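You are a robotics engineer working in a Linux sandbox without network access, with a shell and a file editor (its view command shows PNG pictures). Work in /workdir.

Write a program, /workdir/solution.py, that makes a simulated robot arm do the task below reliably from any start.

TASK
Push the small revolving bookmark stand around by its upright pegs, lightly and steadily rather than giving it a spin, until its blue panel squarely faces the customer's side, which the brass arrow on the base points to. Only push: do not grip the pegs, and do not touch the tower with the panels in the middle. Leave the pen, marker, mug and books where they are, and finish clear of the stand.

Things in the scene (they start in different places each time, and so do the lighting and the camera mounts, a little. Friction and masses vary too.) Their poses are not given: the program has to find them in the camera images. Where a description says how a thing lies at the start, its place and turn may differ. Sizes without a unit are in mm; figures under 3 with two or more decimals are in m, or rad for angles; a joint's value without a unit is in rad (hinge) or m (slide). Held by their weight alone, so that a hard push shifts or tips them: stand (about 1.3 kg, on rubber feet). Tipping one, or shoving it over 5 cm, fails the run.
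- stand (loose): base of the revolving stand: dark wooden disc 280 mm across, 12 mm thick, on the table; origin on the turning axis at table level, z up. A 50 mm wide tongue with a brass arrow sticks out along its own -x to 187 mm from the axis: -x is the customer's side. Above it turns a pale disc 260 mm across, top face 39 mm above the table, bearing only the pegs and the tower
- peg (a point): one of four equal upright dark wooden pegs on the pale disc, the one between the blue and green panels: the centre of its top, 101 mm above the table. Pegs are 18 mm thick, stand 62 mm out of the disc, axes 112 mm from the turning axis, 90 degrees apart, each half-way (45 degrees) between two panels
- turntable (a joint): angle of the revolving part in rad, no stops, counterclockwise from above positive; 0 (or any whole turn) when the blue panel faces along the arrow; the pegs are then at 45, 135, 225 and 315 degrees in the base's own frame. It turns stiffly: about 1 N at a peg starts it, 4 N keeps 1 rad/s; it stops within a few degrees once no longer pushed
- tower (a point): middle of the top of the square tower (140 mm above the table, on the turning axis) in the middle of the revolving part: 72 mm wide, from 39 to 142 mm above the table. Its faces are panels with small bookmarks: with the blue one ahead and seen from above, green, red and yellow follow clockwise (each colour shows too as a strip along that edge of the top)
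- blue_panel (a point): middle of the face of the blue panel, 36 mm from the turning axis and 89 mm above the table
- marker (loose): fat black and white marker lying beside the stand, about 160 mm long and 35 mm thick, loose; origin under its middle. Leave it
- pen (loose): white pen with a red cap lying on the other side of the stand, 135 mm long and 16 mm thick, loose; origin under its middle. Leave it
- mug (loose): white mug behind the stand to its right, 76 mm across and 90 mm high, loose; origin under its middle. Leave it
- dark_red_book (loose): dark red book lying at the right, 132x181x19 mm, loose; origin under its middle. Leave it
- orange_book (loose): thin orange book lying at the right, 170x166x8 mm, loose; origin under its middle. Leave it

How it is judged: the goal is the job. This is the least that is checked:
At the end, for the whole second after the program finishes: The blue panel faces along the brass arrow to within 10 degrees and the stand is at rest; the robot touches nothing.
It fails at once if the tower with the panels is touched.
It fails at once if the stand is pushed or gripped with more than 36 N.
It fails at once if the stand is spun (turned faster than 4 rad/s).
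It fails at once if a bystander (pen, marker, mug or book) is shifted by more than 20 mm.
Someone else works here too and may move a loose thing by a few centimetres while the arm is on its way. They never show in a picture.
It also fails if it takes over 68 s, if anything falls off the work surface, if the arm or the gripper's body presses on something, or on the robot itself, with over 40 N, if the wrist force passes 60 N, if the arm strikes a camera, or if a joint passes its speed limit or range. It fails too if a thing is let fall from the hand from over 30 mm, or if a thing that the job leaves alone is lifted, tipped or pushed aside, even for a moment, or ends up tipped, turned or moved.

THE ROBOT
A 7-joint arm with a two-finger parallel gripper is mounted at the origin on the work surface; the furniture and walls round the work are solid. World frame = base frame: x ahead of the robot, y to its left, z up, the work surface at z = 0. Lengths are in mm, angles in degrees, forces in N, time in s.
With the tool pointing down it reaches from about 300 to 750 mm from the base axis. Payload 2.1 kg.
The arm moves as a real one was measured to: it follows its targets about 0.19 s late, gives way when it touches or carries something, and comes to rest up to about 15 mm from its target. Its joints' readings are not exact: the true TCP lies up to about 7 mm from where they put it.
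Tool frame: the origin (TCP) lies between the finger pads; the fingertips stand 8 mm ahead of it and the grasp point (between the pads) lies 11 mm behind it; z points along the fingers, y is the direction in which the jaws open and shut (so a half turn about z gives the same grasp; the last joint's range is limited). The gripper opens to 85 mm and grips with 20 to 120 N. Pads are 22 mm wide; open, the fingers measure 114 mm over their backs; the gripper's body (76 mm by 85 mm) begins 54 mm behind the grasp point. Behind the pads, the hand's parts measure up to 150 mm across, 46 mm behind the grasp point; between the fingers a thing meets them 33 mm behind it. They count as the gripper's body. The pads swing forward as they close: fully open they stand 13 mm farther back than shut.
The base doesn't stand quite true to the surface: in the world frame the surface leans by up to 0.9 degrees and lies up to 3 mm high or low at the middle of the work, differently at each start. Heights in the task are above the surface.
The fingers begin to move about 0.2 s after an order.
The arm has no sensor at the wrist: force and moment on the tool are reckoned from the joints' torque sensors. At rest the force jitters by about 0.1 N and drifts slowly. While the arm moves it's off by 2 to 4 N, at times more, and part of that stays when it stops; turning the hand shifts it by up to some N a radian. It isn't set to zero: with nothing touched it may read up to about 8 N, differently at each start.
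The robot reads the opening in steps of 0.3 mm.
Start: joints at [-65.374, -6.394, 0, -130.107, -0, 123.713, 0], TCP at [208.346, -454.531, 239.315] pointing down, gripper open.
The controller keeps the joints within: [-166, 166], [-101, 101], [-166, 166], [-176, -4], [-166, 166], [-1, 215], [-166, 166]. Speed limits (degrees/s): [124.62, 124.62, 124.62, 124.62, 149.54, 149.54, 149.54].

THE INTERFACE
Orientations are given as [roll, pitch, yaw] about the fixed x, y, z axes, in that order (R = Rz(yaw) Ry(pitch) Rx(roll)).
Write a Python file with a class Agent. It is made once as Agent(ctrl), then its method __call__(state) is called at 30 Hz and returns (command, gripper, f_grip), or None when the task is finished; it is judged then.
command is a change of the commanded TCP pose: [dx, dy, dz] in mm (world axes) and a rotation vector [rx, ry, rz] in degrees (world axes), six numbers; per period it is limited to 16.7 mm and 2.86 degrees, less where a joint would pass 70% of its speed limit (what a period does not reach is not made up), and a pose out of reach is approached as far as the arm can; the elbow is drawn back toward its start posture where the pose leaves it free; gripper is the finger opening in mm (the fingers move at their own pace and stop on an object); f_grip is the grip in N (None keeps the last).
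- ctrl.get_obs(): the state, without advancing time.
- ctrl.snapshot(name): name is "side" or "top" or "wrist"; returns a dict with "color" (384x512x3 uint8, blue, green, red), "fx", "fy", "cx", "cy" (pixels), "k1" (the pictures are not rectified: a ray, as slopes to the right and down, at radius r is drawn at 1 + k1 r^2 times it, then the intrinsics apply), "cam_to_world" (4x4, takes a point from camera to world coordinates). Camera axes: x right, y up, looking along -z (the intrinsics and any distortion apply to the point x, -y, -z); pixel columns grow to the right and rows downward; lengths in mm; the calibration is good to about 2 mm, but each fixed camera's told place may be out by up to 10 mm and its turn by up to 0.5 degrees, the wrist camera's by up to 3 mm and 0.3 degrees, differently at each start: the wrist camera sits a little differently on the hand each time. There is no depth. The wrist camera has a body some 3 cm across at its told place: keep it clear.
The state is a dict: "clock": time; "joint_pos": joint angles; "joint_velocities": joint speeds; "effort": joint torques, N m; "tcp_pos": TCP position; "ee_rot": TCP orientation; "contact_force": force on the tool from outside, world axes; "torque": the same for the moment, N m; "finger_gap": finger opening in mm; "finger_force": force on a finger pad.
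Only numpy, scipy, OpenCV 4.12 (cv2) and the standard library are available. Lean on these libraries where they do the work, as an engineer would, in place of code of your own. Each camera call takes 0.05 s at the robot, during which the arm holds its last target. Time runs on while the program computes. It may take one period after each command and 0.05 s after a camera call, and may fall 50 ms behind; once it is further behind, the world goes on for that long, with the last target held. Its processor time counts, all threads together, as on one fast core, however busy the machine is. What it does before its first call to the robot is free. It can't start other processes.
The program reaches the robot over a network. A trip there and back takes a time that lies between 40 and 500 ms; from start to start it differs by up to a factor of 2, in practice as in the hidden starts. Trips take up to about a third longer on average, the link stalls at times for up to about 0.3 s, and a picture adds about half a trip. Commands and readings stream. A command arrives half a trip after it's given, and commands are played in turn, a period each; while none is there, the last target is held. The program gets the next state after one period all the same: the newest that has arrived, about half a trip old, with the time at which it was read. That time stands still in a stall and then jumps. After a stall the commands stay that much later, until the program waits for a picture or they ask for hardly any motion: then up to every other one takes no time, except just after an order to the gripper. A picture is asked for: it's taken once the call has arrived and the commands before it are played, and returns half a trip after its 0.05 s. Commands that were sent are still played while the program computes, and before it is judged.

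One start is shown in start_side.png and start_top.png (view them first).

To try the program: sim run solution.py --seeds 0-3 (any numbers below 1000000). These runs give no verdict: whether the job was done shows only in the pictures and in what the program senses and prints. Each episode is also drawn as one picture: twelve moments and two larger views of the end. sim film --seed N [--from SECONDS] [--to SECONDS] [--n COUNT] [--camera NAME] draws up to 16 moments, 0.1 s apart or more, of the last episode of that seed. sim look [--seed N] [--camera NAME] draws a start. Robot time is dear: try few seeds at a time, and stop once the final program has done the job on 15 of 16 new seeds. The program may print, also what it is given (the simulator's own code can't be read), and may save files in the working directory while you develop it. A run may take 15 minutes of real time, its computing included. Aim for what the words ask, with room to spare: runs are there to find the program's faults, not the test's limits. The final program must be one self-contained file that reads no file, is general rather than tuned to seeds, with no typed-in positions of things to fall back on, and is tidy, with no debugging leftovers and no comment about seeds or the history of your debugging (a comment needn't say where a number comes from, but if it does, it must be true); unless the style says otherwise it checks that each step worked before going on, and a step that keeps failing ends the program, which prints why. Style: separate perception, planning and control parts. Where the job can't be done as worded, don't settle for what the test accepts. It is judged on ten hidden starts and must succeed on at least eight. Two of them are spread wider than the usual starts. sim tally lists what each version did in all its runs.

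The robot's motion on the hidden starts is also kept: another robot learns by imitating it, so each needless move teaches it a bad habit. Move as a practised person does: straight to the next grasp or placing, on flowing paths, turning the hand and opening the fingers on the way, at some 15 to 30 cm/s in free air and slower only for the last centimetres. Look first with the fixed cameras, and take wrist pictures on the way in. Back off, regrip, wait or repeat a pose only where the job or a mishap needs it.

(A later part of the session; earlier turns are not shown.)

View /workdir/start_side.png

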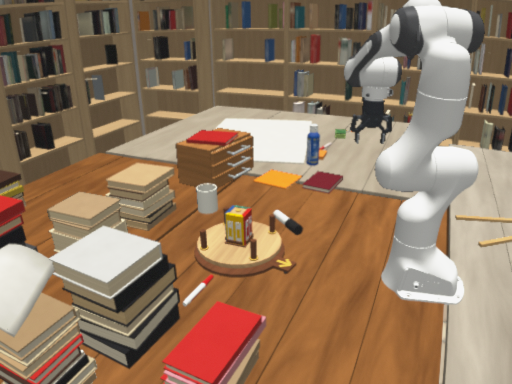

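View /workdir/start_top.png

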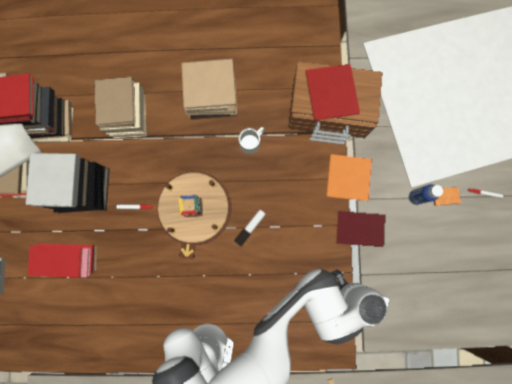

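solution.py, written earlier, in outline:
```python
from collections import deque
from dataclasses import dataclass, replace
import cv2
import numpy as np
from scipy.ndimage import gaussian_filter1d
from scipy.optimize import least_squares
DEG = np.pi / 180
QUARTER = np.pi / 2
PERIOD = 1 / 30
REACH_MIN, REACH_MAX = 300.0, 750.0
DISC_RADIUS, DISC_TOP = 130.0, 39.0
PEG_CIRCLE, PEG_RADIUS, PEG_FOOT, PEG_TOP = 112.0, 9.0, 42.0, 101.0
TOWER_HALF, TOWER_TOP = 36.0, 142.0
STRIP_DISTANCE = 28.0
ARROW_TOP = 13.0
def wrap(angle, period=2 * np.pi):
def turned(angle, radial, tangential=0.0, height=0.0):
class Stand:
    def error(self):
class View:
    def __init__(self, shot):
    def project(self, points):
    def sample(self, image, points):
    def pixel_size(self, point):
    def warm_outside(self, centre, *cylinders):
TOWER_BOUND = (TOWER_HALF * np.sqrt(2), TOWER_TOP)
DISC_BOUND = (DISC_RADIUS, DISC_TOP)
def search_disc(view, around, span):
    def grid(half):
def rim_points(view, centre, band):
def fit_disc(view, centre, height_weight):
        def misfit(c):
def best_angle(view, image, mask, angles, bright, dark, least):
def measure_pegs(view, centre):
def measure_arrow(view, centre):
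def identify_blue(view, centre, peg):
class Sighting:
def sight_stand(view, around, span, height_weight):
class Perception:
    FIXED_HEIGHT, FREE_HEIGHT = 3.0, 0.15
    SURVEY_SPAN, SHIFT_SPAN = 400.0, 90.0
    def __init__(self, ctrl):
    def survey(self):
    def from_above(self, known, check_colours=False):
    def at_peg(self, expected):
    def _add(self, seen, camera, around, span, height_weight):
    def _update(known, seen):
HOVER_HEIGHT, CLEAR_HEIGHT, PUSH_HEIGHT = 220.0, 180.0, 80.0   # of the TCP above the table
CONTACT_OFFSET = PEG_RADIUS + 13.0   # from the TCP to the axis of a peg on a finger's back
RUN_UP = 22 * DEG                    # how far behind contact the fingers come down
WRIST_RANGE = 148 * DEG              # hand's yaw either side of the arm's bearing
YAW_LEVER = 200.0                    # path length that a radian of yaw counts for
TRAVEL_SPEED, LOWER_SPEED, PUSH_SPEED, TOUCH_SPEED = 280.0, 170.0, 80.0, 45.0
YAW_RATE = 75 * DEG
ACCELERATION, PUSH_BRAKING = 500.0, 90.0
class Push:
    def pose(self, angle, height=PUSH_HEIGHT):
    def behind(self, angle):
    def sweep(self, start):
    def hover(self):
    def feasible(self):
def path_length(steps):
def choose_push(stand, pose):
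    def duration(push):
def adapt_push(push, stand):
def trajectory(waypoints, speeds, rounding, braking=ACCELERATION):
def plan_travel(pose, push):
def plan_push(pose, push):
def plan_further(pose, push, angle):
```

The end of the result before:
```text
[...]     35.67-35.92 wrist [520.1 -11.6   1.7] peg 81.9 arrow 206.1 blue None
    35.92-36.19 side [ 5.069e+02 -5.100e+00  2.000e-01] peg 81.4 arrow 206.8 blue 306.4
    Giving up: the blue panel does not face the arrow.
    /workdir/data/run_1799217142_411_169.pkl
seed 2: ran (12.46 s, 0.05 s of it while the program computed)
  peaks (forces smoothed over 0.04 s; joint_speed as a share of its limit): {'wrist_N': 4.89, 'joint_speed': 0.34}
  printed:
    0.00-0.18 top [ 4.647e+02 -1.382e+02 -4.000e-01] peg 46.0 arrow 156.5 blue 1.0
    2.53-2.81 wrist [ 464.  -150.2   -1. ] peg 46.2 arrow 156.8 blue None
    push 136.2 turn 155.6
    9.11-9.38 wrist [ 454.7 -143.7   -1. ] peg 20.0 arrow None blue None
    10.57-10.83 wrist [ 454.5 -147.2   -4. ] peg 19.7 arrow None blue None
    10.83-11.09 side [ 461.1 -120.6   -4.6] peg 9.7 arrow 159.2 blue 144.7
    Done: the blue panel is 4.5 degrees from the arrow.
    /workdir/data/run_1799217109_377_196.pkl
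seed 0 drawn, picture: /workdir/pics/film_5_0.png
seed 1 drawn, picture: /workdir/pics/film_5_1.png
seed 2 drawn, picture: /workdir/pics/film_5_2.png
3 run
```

```bash
cd /workdir; cat > dev/show.py <<'E'
import sys,pickle,glob,numpy as np,cv2
sys.path.insert(0,'.')
import solution as S
def draw(p,redo=True):
    v=S.View(p['shot']); im=cv2.resize(p['shot']['color'],None,fx=2,fy=2,interpolation=cv2.INTER_CUBIC)
    s=vars(S.sight_stand(v,p['around'],p['span'],p['hw'])) if redo else p['s']
    c=s['centre']
    def dots(P,col):
        for u in v.project(P).reshape(-1,2): cv2.circle(im,tuple(int(round(x*2+.5)) for x in u),1,col,-1)
    if c is not None:
        dots(c+S.turned(np.radians(np.arange(0,360,5)),130.,0.,39.),(0,255,0))
        for k in range(4):
            for z in (42.,101.): dots(c+S.turned(s['peg']+k*np.pi/2,112.)+S.turned(np.radians(np.arange(0,360,30)),9.,0.,z),(255,255,0))
        if s['arrow'] is not None: dots(c+S.turned(s['arrow'],np.arange(140,190,5.),0.,13.),(0,0,255))
    if p['name']!='wrist':
        u=v.project(p['around'] if c is None else c)*2; x,y=int(u[0]),int(u[1]); x=max(x,170);y=max(y,148)
        im=im[y-148:y+108,x-170:x+170]
    return cv2.resize(im,(640,480),interpolation=cv2.INTER_AREA if p['name']=='wrist' else cv2.INTER_LINEAR)
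if __name__=='__main__':
    ims=[]
    for a in sys.argv[1:]:
        k,idx=a.split(':'); L=pickle.load(open(sorted(glob.glob(f'data/run*{k}*'))[-1],'rb'))
        ims+=[draw(L['pics'][int(i)]) for i in idx.split(',')]
    while len(ims)%3: ims.append(ims[0]*0)
    cv2.imwrite('a.png',np.vstack([np.hstack(ims[i:i+3]) for i in range(0,len(ims),3)]))
E
python3 dev/show.py 397_174:1,2,4 411_169:2,3,6 377_196:2,3,4
cat > dev/tr.py <<'E'
import sys,pickle,glob,numpy as np
np.set_printoptions(precision=1,suppress=True,linewidth=200)
L=pickle.load(open(sorted(glob.glob(f'data/run*{sys.argv[1]}*'))[-1],'rb'))
i0,P=L['push'][int(sys.argv[2]) if len(sys.argv)>2 else 0]; c=P['centre']; s=P['sense']
f0=L['st'][i0][0]['contact_force']
for st,pose,trim in L['st'][i0:i0+270:4]:
    d=st['tcp_pos']-c; r=np.hypot(*d[:2]); a=np.arctan2(d[1],d[0])+s*np.arcsin(22/r); w=lambda x:np.degrees((x+np.pi)%(2*np.pi)-np.pi)
    f=st['contact_force']-f0
    print(f"{st['clock']:.2f} ref-end {s*np.degrees(pose[3]+np.pi-P['end']):7.1f} peg-end {s*w(a-P['end']):7.1f} r {r*np.cos(np.arcsin(22/r))-112:5.1f} z {d[2]:6.1f} yawerr {s*w(np.radians(st['ee_rot'][2])+np.pi-a):5.1f} rp {w(np.radians(st['ee_rot'][0])+np.pi):4.1f} {st['ee_rot'][1]:4.1f} trim",trim,'F r,t,z',np.array([f[0]*np.cos(a)+f[1]*np.sin(a),s*(-f[0]*np.sin(a)+f[1]*np.cos(a)),f[2]]),'q7',round(st['joint_pos'][6]))
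E
python3 dev/tr.py 377_196;  python3 dev/tr.py 411_169 2
```

View /workdir/a.png

```text
2.53 ref-end  -177.9 peg-end  -164.5 r  -4.6 z  222.2 yawerr -12.5 rp -0.9 -0.4 trim [0. 0. 0.] F r,t,z [ 0. -0.  0.] q7 51
2.94 ref-end  -177.8 peg-end  -177.4 r  15.3 z  218.8 yawerr  -0.0 rp -0.5  0.6 trim [ 1.3 -0.3  0.1] F r,t,z [-0.9  0.8 -0.6] q7 55
3.07 ref-end  -177.7 peg-end  -177.3 r  14.4 z  218.6 yawerr  -0.2 rp -0.5  0.7 trim [ 2.6 -0.5  0.2] F r,t,z [-1.6  0.9  0.5] q7 55
3.21 ref-end  -177.3 peg-end  -177.3 r  12.4 z  218.0 yawerr  -0.2 rp -0.5  0.6 trim [ 3.7 -0.6  0.2] F r,t,z [-1.3  0.9  1.4] q7 55
3.34 ref-end  -176.1 peg-end  -178.0 r   9.0 z  213.1 yawerr   0.5 rp -0.3  0.4 trim [ 4.6 -0.5  0.1] F r,t,z [-1.3 -0.7  2.5] q7 55
3.48 ref-end  -174.8 peg-end  -177.9 r   3.5 z  198.3 yawerr   0.5 rp -0.2  0.3 trim [ 4.9 -0.1  0.2] F r,t,z [-1.4  0.4  2.6] q7 55
3.61 ref-end  -173.4 peg-end  -176.8 r  -0.9 z  175.7 yawerr  -0.2 rp -0.3  0.4 trim [5.1 0.3 0.4] F r,t,z [-1.4  0.7  1.1] q7 55
3.74 ref-end  -171.7 peg-end  -175.7 r  -1.8 z  151.2 yawerr  -0.5 rp -0.4  0.6 trim [5.  0.5 0.2] F r,t,z [-0.5  0.9  2. ] q7 55
3.88 ref-end  -169.2 peg-end  -174.7 r  -0.8 z  128.4 yawerr  -0.4 rp -0.5  0.6 trim [ 4.9  0.7 -0.1] F r,t,z [-1.8  0.6  0.9] q7 55
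4.01 ref-end  -165.8 peg-end  -173.5 r   0.5 z  110.6 yawerr  -0.3 rp -0.6  0.8 trim [ 4.8  0.6 -0.3] F r,t,z [-1.4  0.2  0.7] q7 54
4.14 ref-end  -162.5 peg-end  -172.0 r   0.7 z   98.8 yawerr   0.1 rp -0.6  0.9 trim [ 4.6  0.4 -0.3] F r,t,z [-1.6  0.8  1.1] q7 53
4.28 ref-end  -159.5 peg-end  -169.6 r   0.2 z   90.1 yawerr   0.4 rp -0.6  0.9 trim [ 4.4  0.2 -0.2] F r,t,z [-1.6 -0.2  1.9] q7 50
4.41 ref-end  -156.5 peg-end  -166.2 r  -0.1 z   83.3 yawerr   0.2 rp -0.5  1.0 trim [ 4.3  0.2 -0. ] F r,t,z [-0.8 -1.1  1.1] q7 47
4.54 ref-end  -153.5 peg-end  -163.1 r  -0.7 z   79.3 yawerr   0.1 rp -0.5  1.1 trim [4.2 0.2 0.1] F r,t,z [-1.2  0.4  2.3] q7 43
4.67 ref-end  -150.2 peg-end  -160.5 r  -1.6 z   76.9 yawerr   0.5 rp -0.5  1.3 trim [4.1 0.3 0.6] F r,t,z [-0.6  0.1  0.9] q7 40
4.81 ref-end  -145.2 peg-end  -157.5 r  -2.7 z   75.3 yawerr   0.8 rp -0.5  1.4 trim [4.  0.6 1.3] F r,t,z [-0.6 -0.6  0.6] q7 36
4.94 ref-end  -139.8 peg-end  -155.0 r  -3.1 z   75.2 yawerr   1.5 rp -0.5  1.3 trim [3.7 1.  2. ] F r,t,z [-1.2 -1.3  0.5] q7 32
5.08 ref-end  -134.5 peg-end  -152.1 r  -2.9 z   75.2 yawerr   2.7 rp -0.5  1.3 trim [3.5 1.4 2.8] F r,t,z [-0.5 -3.3  0.1] q7 27
5.21 ref-end  -129.1 peg-end  -147.4 r  -3.0 z   75.2 yawerr   3.1 rp -0.4  1.4 trim [3.2 1.7 3.6] F r,t,z [ 0.3 -2.2 -1.2] q7 21
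5.34 ref-end  -123.7 peg-end  -141.9 r  -3.4 z   75.3 yawerr   2.8 rp -0.3  1.4 trim [2.9 2.1 4.3] F r,t,z [-0.7 -2.7 -1.7] q7 15
5.47 ref-end  -118.4 peg-end  -136.3 r  -3.8 z   75.8 yawerr   2.4 rp -0.1  1.4 trim [2.6 2.5 5. ] F r,t,z [-1.7 -3.1 -2.3] q7 8
5.61 ref-end  -113.0 peg-end  -130.7 r  -4.0 z   76.6 yawerr   2.1 rp  0.2  1.4 trim [2.2 3.  5.6] F r,t,z [-1.8 -3.  -2.7] q7 1
5.74 ref-end  -107.7 peg-end  -125.5 r  -4.1 z   77.6 yawerr   2.1 rp  0.4  1.3 trim [1.7 3.4 6.1] F r,t,z [-1.7 -3.  -2.3] q7 -6
5.88 ref-end  -102.3 peg-end  -120.5 r  -4.1 z   78.4 yawerr   2.4 rp  0.6  1.1 trim [1.2 3.8 6.4] F r,t,z [-1.3 -3.1 -2.1] q7 -12
6.00 ref-end   -96.9 peg-end  -115.8 r  -4.1 z   79.0 yawerr   2.7 rp  0.7  1.0 trim [0.6 3.9 6.6] F r,t,z [-2.4 -3.5 -2.2] q7 -18
6.14 ref-end   -91.6 peg-end  -110.7 r  -3.2 z   79.3 yawerr   3.5 rp  0.8  0.8 trim [0.  4.  6.7] F r,t,z [-3.9 -2.7 -2. ] q7 -25
6.28 ref-end   -86.2 peg-end  -106.3 r  -2.2 z   80.0 yawerr   4.5 rp  0.9  0.6 trim [-0.4  4.   6.7] F r,t,z [-3.1 -2.1 -2.5] q7 -32
6.41 ref-end   -80.9 peg-end  -102.0 r  -1.5 z   81.2 yawerr   5.6 rp  0.9  0.3 trim [-0.6  4.1  6.6] F r,t,z [-1.8 -3.5 -1.8] q7 -39
6.54 ref-end   -75.5 peg-end   -97.8 r  -0.9 z   82.8 yawerr   6.7 rp  0.8 -0.1 trim [-0.8  4.1  6.3] F r,t,z [-1.7 -3.5 -0.7] q7 -45
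6.67 ref-end   -70.1 peg-end   -93.4 r  -0.7 z   84.0 yawerr   7.6 rp  0.6 -0.4 trim [-0.8  4.   5.7] F r,t,z [-0.9 -3.3 -2. ] q7 -52
6.81 ref-end   -64.8 peg-end   -88.5 r  -1.0 z   84.1 yawerr   8.1 rp  0.5 -0.5 trim [-1.   4.1  5. ] F r,t,z [-0.7 -3.7  0.4] q7 -58
6.94 ref-end   -59.4 peg-end   -82.9 r  -1.6 z   83.9 yawerr   8.0 rp  0.2 -0.5 trim [-1.2  4.1  4.4] F r,t,z [ 0.3 -4.8  0.1] q7 -65
7.08 ref-end   -54.0 peg-end   -77.1 r  -2.3 z   83.7 yawerr   7.6 rp -0.0 -0.5 trim [-1.4  4.   3.8] F r,t,z [ 0.9 -3.8 -0.6] q7 -71
7.21 ref-end   -48.7 peg-end   -71.4 r  -2.9 z   83.6 yawerr   7.3 rp -0.2 -0.3 trim [-1.7  3.8  3.2] F r,t,z [ 0.6 -4.6  1.5] q7 -77
7.34 ref-end   -43.3 peg-end   -65.7 r  -3.5 z   83.5 yawerr   7.1 rp -0.3 -0.1 trim [-2.1  3.5  2.7] F r,t,z [-0.8 -5.7  0.6] q7 -83
7.47 ref-end   -38.0 peg-end   -60.0 r  -4.1 z   83.4 yawerr   6.8 rp -0.3  0.1 trim [-2.7  3.2  2.1] F r,t,z [-1.3 -4.8  1.7] q7 -89
7.61 ref-end   -32.6 peg-end   -54.3 r  -4.8 z   83.4 yawerr   6.6 rp -0.3  0.3 trim [-3.2  2.8  1.6] F r,t,z [-1.6 -4.2  1.8] q7 -95
7.73 ref-end   -27.2 peg-end   -49.2 r  -5.4 z   83.4 yawerr   6.5 rp -0.3  0.4 trim [-3.9  2.3  1. ] F r,t,z [-2.8 -5.   2.9] q7 -100
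7.88 ref-end   -21.9 peg-end   -43.4 r  -6.1 z   83.3 yawerr   6.5 rp -0.2  0.5 trim [-4.5  1.7  0.5] F r,t,z [-2.  -4.7  2. ] q7 -106
8.01 ref-end   -16.5 peg-end   -38.0 r  -6.6 z   83.3 yawerr   6.5 rp -0.1  0.5 trim [-5.2  1.  -0.1] F r,t,z [-2.5 -3.5  3.1] q7 -111
8.14 ref-end   -11.8 peg-end   -32.8 r  -6.6 z   82.9 yawerr   6.5 rp -0.0  0.5 trim [-5.8  0.1 -0.5] F r,t,z [-2.  -5.2  2.1] q7 -116
8.28 ref-end    -7.9 peg-end   -27.7 r  -6.0 z   82.1 yawerr   6.6 rp  0.1  0.5 trim [-6.2 -0.8 -0.9] F r,t,z [-1.6 -4.3  3. ] q7 -121
8.41 ref-end    -4.7 peg-end   -22.7 r  -5.3 z   81.1 yawerr   6.6 rp  0.1  0.4 trim [-6.4 -1.6 -1.2] F r,t,z [-1.5 -3.5  2.4] q7 -126
8.54 ref-end    -2.4 peg-end   -18.0 r  -4.9 z   80.3 yawerr   6.3 rp  0.0  0.3 trim [-6.4 -2.4 -1.3] F r,t,z [-1.1 -4.8  1.5] q7 -130
8.68 ref-end    -0.8 peg-end   -14.0 r  -4.7 z   79.7 yawerr   5.9 rp -0.0  0.3 trim [-6.4 -3.1 -1.3] F r,t,z [-2.6 -4.5  1.8] q7 -134
8.81 ref-end    -0.1 peg-end   -10.7 r  -4.5 z   79.1 yawerr   5.5 rp -0.1  0.2 trim [-6.5 -3.8 -1.2] F r,t,z [-0.3 -3.4  2.7] q7 -136
8.94 ref-end     0.0 peg-end    -8.2 r  -4.0 z   78.6 yawerr   5.1 rp -0.1  0.2 trim [-6.5 -4.1 -1.1] F r,t,z [-1.8 -3.1  0.5] q7 -138
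9.07 ref-end     0.0 peg-end    -6.7 r  -3.3 z   78.1 yawerr   4.9 rp -0.2  0.1 trim [-6.5 -4.1 -1.1] F r,t,z [-2.1 -3.7  1.3] q7 -139
9.47 ref-end     0.0 peg-end    -5.5 r  -1.5 z   77.4 yawerr   4.6 rp -0.2  0.2 trim [-6.5 -4.1 -1.1] F r,t,z [-1.  -3.6  1.3] q7 -140
9.61 ref-end     0.0 peg-end    -5.5 r  -1.5 z   77.5 yawerr   4.6 rp -0.2  0.2 trim [-6.5 -4.1 -1.1] F r,t,z [-1.1 -3.8  1.6] q7 -140
9.74 ref-end     0.0 peg-end    -5.6 r  -1.1 z   77.6 yawerr   4.7 rp -0.2  0.2 trim [-6.5 -4.1 -1.1] F r,t,z [-0.5 -2.1  0.9] q7 -140
9.88 ref-end     0.0 peg-end    -6.5 r   1.6 z   78.1 yawerr   5.6 rp -0.3  0.2 trim [-6.5 -4.1 -1.1] F r,t,z [-0.5 -1.8 -1.2] q7 -141
10.01 ref-end     0.0 peg-end    -8.4 r   5.2 z   82.4 yawerr   7.6 rp -0.2  0.1 trim [-6.5 -4.1 -1.1] F r,t,z [-0.7 -2.4  0.3] q7 -141
10.13 ref-end     0.0 peg-end    -9.2 r   7.3 z   95.7 yawerr   8.4 rp -0.1 -0.1 trim [-6.5 -4.1 -1.1] F r,t,z [ 0.5 -2.  -0.5] q7 -141
10.28 ref-end     0.0 peg-end    -8.7 r   8.1 z  123.4 yawerr   7.9 rp -0.1 -0.1 trim [-6.5 -4.1 -1.1] F r,t,z [-0.7 -2.  -0.4] q7 -141
10.41 ref-end     0.0 peg-end    -8.2 r   8.4 z  158.1 yawerr   7.4 rp -0.2 -0.1 trim [-6.5 -4.1 -1.1] F r,t,z [ 0.  -1.5  0.7] q7 -141
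10.54 ref-end     0.0 peg-end    -8.3 r   7.9 z  190.8 yawerr   7.5 rp -0.5  0.1 trim [-6.5 -4.1 -1.1] F r,t,z [-0.4 -1.5  1.3] q7 -141
19.87 ref-end  -119.5 peg-end  -108.6 r  -7.0 z  230.6 yawerr  -4.2 rp  0.6 -0.5 trim [-1.7 -3.2  6.5] F r,t,z [0. 0. 0.] q7 -7
20.27 ref-end  -119.5 peg-end  -118.8 r   1.3 z  228.9 yawerr   0.5 rp  0.7 -0.4 trim [-1.5 -3.4  5.5] F r,t,z [ 0.7  0.8 -0.6] q7 -15
20.41 ref-end  -119.4 peg-end  -118.8 r   1.3 z  228.7 yawerr   0.3 rp  0.7 -0.4 trim [-1.2 -3.5  4.6] F r,t,z [ 0.3  1.3 -0.6] q7 -15
20.53 ref-end  -119.1 peg-end  -118.8 r   1.7 z  227.6 yawerr   0.1 rp  0.7 -0.3 trim [-0.9 -3.7  3.7] F r,t,z [-0.6  0.7  1.3] q7 -15
20.67 ref-end  -118.0 peg-end  -118.9 r   2.9 z  220.7 yawerr   0.2 rp  0.7  0.1 trim [-0.5 -3.8  3.5] F r,t,z [-0.1  0.5  1.6] q7 -15
20.81 ref-end  -116.7 peg-end  -119.4 r   3.3 z  202.9 yawerr   0.8 rp  0.6  0.1 trim [ 0.  -3.8  3.6] F r,t,z [0.3 0.4 0.8] q7 -16
20.94 ref-end  -115.2 peg-end  -119.7 r   4.3 z  179.4 yawerr   1.2 rp  0.3  0.3 trim [ 0.6 -3.6  3.3] F r,t,z [0.2 1.9 0.4] q7 -16
21.07 ref-end  -113.5 peg-end  -119.5 r   5.1 z  155.2 yawerr   1.4 rp  0.1  0.5 trim [ 1.2 -3.1  3.2] F r,t,z [ 0.4 -0.2  0.5] q7 -15
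21.21 ref-end  -111.0 peg-end  -118.4 r   4.9 z  132.7 yawerr   1.3 rp -0.1  0.6 trim [ 1.8 -2.5  3.3] F r,t,z [ 0.8 -0.1 -0.2] q7 -14
21.34 ref-end  -107.7 peg-end  -116.8 r   4.4 z  114.6 yawerr   1.2 rp -0.1  0.8 trim [ 2.4 -1.8  3.1] F r,t,z [ 1.   0.5 -0.4] q7 -12
21.48 ref-end  -104.4 peg-end  -114.8 r   3.0 z  102.8 yawerr   1.1 rp -0.2  0.9 trim [ 2.9 -1.5  3.4] F r,t,z [1.  0.5 0.5] q7 -10
21.61 ref-end  -101.4 peg-end  -111.9 r   1.3 z   94.3 yawerr   0.9 rp -0.2  0.9 trim [ 3.2 -1.3  3.5] F r,t,z [1.2 0.2 0.4] q7 -7
21.74 ref-end   -98.3 peg-end  -108.4 r   0.3 z   87.8 yawerr   0.6 rp -0.3  0.9 trim [ 3.4 -1.3  3.4] F r,t,z [ 0.4  0.6 -0.4] q7 -3
21.88 ref-end   -95.3 peg-end  -105.2 r  -0.3 z   84.9 yawerr   0.5 rp -0.4  0.9 trim [ 3.4 -1.6  3. ] F r,t,z [-0.  -0.6 -0.1] q7 1
22.01 ref-end   -92.3 peg-end  -102.3 r  -1.2 z   84.5 yawerr   0.7 rp -0.5  0.9 trim [ 3.3 -1.7  2.4] F r,t,z [-0.5 -0.1  0.1] q7 5
22.14 ref-end   -88.6 peg-end   -99.6 r  -1.8 z   84.6 yawerr   1.0 rp -0.5  0.8 trim [ 3.1 -1.8  1.7] F r,t,z [ 0.2  0.  -0.5] q7 9
22.27 ref-end   -83.3 peg-end   -97.0 r  -2.1 z   84.5 yawerr   1.5 rp -0.6  0.8 trim [ 2.8 -1.8  0.9] F r,t,z [-0.7 -1.1  1. ] q7 12
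22.41 ref-end   -77.9 peg-end   -94.4 r  -2.0 z   84.3 yawerr   2.2 rp -0.7  0.7 trim [ 2.5 -1.8  0.2] F r,t,z [ 0.8 -3.1  0.6] q7 16
22.54 ref-end   -72.5 peg-end   -91.7 r  -1.5 z   84.1 yawerr   4.0 rp -0.8  0.7 trim [ 2.3 -1.7 -0.4] F r,t,z [ 0.4 -3.1  1.9] q7 22
22.68 ref-end   -67.2 peg-end   -87.8 r  -0.7 z   84.1 yawerr   5.2 rp -0.9  0.5 trim [ 2.2 -1.5 -1.1] F r,t,z [ 0.2 -3.5  1.9] q7 28
22.81 ref-end   -61.8 peg-end   -83.1 r  -0.2 z   84.1 yawerr   5.8 rp -0.9  0.2 trim [ 2.1 -1.6 -1.7] F r,t,z [-0.5 -4.4  2. ] q7 35
22.94 ref-end   -56.5 peg-end   -78.0 r   0.1 z   83.9 yawerr   6.1 rp -0.9  0.1 trim [ 2.2 -1.6 -2.4] F r,t,z [ 0.3 -4.7  2.8] q7 41
23.07 ref-end   -51.1 peg-end   -72.8 r   0.1 z   83.4 yawerr   6.1 rp -0.8 -0.1 trim [ 2.2 -1.6 -3. ] F r,t,z [ 0.4 -4.8  2.6] q7 48
23.21 ref-end   -45.7 peg-end   -67.5 r  -0.5 z   82.4 yawerr   6.2 rp -0.7 -0.2 trim [ 2.3 -1.5 -3.4] F r,t,z [-1.3 -5.3  2. ] q7 54
23.34 ref-end   -40.4 peg-end   -62.2 r  -1.5 z   81.1 yawerr   6.0 rp -0.6 -0.2 trim [ 2.2 -1.3 -3.7] F r,t,z [ 0.1 -5.9  1.6] q7 60
23.48 ref-end   -35.0 peg-end   -56.6 r  -2.9 z   79.8 yawerr   5.9 rp -0.4 -0.3 trim [ 2.1 -1.  -3.7] F r,t,z [-0.7 -5.6  2.4] q7 67
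23.61 ref-end   -29.6 peg-end   -50.8 r  -4.2 z   78.7 yawerr   5.4 rp -0.2 -0.3 trim [ 1.7 -0.5 -3.6] F r,t,z [-2.6 -5.9  1.2] q7 73
23.74 ref-end   -24.3 peg-end   -44.6 r  -5.3 z   77.8 yawerr   4.6 rp  0.1 -0.3 trim [ 1.2  0.  -3.3] F r,t,z [-3.6 -6.6  1.1] q7 79
23.88 ref-end   -18.9 peg-end   -38.8 r  -5.7 z   77.4 yawerr   4.2 rp  0.3 -0.2 trim [ 0.8  0.8 -2.9] F r,t,z [-3.6 -7.2  1.1] q7 85
24.01 ref-end   -13.8 peg-end   -33.5 r  -5.9 z   77.3 yawerr   4.2 rp  0.2 -0.2 trim [ 0.5  1.6 -2.5] F r,t,z [-4.6 -6.7  1.3] q7 90
24.14 ref-end    -9.5 peg-end   -28.3 r  -6.1 z   77.3 yawerr   4.4 rp  0.2 -0.2 trim [ 0.2  2.5 -2. ] F r,t,z [-4.6 -7.   1.3] q7 96
24.27 ref-end    -6.0 peg-end   -23.2 r  -6.4 z   77.3 yawerr   4.5 rp  0.1 -0.2 trim [-0.2  3.3 -1.6] F r,t,z [-5.4 -5.9  0.6] q7 101
24.41 ref-end    -3.3 peg-end   -18.3 r  -6.9 z   77.2 yawerr   4.4 rp  0.0 -0.3 trim [-0.5  4.3 -1.2] F r,t,z [-6.2 -6.2  0.2] q7 106
24.54 ref-end    -1.4 peg-end   -14.0 r  -7.4 z   77.2 yawerr   4.1 rp  0.0 -0.4 trim [-0.7  5.4 -0.7] F r,t,z [-7.5 -5.2 -0.1] q7 110
24.68 ref-end    -0.3 peg-end   -10.3 r  -7.8 z   77.2 yawerr   3.8 rp  0.1 -0.6 trim [-0.7  6.6 -0.3] F r,t,z [-7.  -6.1  1.2] q7 113
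24.81 ref-end     0.0 peg-end    -7.5 r  -8.2 z   77.1 yawerr   3.6 rp  0.1 -0.6 trim [-0.8  7.8  0.2] F r,t,z [-8.5 -4.4  0.8] q7 116
24.94 ref-end     0.0 peg-end    -5.5 r  -8.5 z   77.1 yawerr   3.4 rp  0.1 -0.7 trim [-0.8  7.8  0.2] F r,t,z [-7.9 -4.3 -0.3] q7 118
25.35 ref-end     0.3 peg-end    -3.6 r  -8.7 z   77.1 yawerr   3.1 rp  0.1 -0.8 trim [-0.4  8.1  0.3] F r,t,z [-9.  -3.9  0.6] q7 119
25.48 ref-end     2.1 peg-end    -3.6 r  -8.7 z   77.1 yawerr   3.1 rp  0.1 -0.8 trim [1.1 9.4 0.8] F r,t,z [-8.7 -4.1  0.6] q7 119
25.62 ref-end     3.4 peg-end    -3.6 r  -8.7 z   77.1 yawerr   3.2 rp  0.1 -0.8 trim [ 2.6 10.6  1.2] F r,t,z [-9.2 -4.1 -0. ] q7 119
25.75 ref-end     3.9 peg-end    -2.9 r  -8.7 z   77.2 yawerr   3.5 rp -0.0 -0.9 trim [ 4.  11.8  1.7] F r,t,z [-10.   -3.7  -0.4] q7 120
25.88 ref-end     3.9 peg-end    -1.4 r  -8.9 z   77.2 yawerr   3.4 rp -0.1 -1.0 trim [ 4.4 12.1  1.8] F r,t,z [-10.9  -5.7  -0.6] q7 121
26.02 ref-end     3.9 peg-end     0.2 r  -8.0 z   77.2 yawerr   2.7 rp -0.1 -1.0 trim [ 4.4 12.1  1.8] F r,t,z [-11.3  -3.9  -0.8] q7 122
26.43 ref-end     3.9 peg-end     1.7 r  -5.6 z   77.2 yawerr   1.7 rp -0.1 -1.0 trim [ 4.4 12.1  1.8] F r,t,z [-10.5  -3.3  -0.9] q7 123
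26.56 ref-end     3.9 peg-end     1.7 r  -5.6 z   77.2 yawerr   1.7 rp -0.1 -1.0 trim [ 4.4 12.1  1.8] F r,t,z [-10.6  -3.3  -1.1] q7 123
26.69 ref-end     3.9 peg-end     1.7 r  -5.4 z   77.2 yawerr   1.8 rp -0.1 -1.0 trim [ 4.4 12.1  1.8] F r,t,z [-11.4  -2.3  -0.2] q7 123
26.82 ref-end     3.9 peg-end     1.3 r  -3.9 z   77.5 yawerr   2.3 rp -0.1 -1.0 trim [ 4.4 12.1  1.8] F r,t,z [-9.6 -1.4 -2.9] q7 123
26.95 ref-end     3.9 peg-end    -0.3 r  -0.6 z   81.5 yawerr   3.8 rp -0.3 -1.2 trim [ 4.4 12.1  1.8] F r,t,z [-7.5 -4.1 -4.5] q7 124
27.09 ref-end     3.9 peg-end    -1.5 r   6.1 z   99.7 yawerr   4.7 rp -0.3 -1.1 trim [ 4.4 12.1  1.8] F r,t,z [-4.2 -3.  -2.5] q7 124
27.22 ref-end     3.9 peg-end    -0.5 r  11.4 z  130.1 yawerr   3.7 rp  0.2 -0.8 trim [ 4.4 12.1  1.8] F r,t,z [-4.5 -2.1 -0.6] q7 124
27.36 ref-end     3.9 peg-end     0.2 r  12.7 z  170.2 yawerr   2.9 rp  0.5 -0.5 trim [ 4.4 12.1  1.8] F r,t,z [-4.2 -3.2 -0.4] q7 124
27.49 ref-end     4.0 peg-end    -0.2 r  12.2 z  201.1 yawerr   3.4 rp  0.8 -0.3 trim [ 4.4 12.1  1.8] F r,t,z [-4.3 -3.   0.6] q7 124
28.15 ref-end     5.1 peg-end    -1.5 r  11.0 z  227.3 yawerr   4.7 rp  0.7 -0.4 trim [ 4.4 12.1  1.8] F r,t,z [-3.5 -2.3 -0.2] q7 124
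28.28 ref-end     7.8 peg-end    -1.5 r  11.0 z  227.3 yawerr   4.7 rp  0.7 -0.4 trim [ 4.4 12.1  1.8] F r,t,z [-3.5 -2.1 -0.4] q7 124
28.42 ref-end    12.0 peg-end    -1.4 r  11.0 z  227.3 yawerr   5.1 rp  0.7 -0.4 trim [ 4.4 12.1  1.8] F r,t,z [-5.1 -2.7 -0.6] q7 125
28.55 ref-end    17.1 peg-end     0.0 r  10.4 z  228.1 yawerr   5.1 rp  0.9 -0.3 trim [ 4.4 12.1  1.8] F r,t,z [-4.6 -3.6 -0.4] q7 126
28.68 ref-end    20.8 peg-end     5.4 r   6.6 z  228.7 yawerr   2.7 rp  1.1 -0.1 trim [ 4.4 12.1  1.8] F r,t,z [-3.8 -4.6 -0.1] q7 128
28.82 ref-end    22.9 peg-end    15.2 r   1.6 z  227.9 yawerr  -2.6 rp  1.2  0.0 trim [ 4.4 12.1  1.8] F r,t,z [-4.8 -2.6 -0.4] q7 131
28.95 ref-end    23.5 peg-end    25.9 r   0.3 z  225.1 yawerr  -9.1 rp  1.1  0.1 trim [ 4.4 12.1  1.8] F r,t,z [-5.8 -0.3 -0.3] q7 134
29.36 ref-end    23.5 peg-end    38.3 r   9.6 z  218.1 yawerr -15.9 rp  0.9 -0.2 trim [ 4.3 11.   2. ] F r,t,z [-6.7 -0.   0.4] q7 138
29.49 ref-end    23.5 peg-end    38.4 r  10.1 z  218.8 yawerr -15.9 rp  0.9 -0.2 trim [4.1 9.6 2.1] F r,t,z [-5.8 -0.3  0.9] q7 138
29.62 ref-end    23.3 peg-end    38.4 r  10.2 z  218.8 yawerr -15.8 rp  0.9 -0.2 trim [3.8 8.1 2.1] F r,t,z [-6.2  0.1  0.8] q7 138
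29.76 ref-end    22.3 peg-end    38.5 r   9.2 z  214.9 yawerr -15.8 rp  0.6 -0.5 trim [3.6 6.7 2.1] F r,t,z [-6.4 -0.3  0.7] q7 138
29.89 ref-end    21.0 peg-end    38.5 r   6.6 z  202.3 yawerr -15.8 rp  0.2 -1.1 trim [3.6 5.5 2.2] F r,t,z [-4.9  0.1  1.1] q7 138
30.02 ref-end    19.6 peg-end    38.7 r   4.9 z  180.6 yawerr -15.9 rp  0.0 -1.3 trim [3.8 4.5 2.5] F r,t,z [-7.5  0.6  0.6] q7 138
30.16 ref-end    17.9 peg-end    38.3 r   3.6 z  155.5 yawerr -16.2 rp -0.0 -1.5 trim [3.9 3.9 2.3] F r,t,z [-5.6 -0.5  1.1] q7 137
30.29 ref-end    15.6 peg-end    37.4 r   2.9 z  131.8 yawerr -16.4 rp -0.1 -1.6 trim [4.1 3.5 2.2] F r,t,z [-6.6  0.3  0.6] q7 137
30.43 ref-end    12.5 peg-end    36.2 r   2.7 z  112.8 yawerr -16.6 rp -0.3 -1.7 trim [4.3 3.3 2.1] F r,t,z [-4.4  0.6 -0.5] q7 135
```

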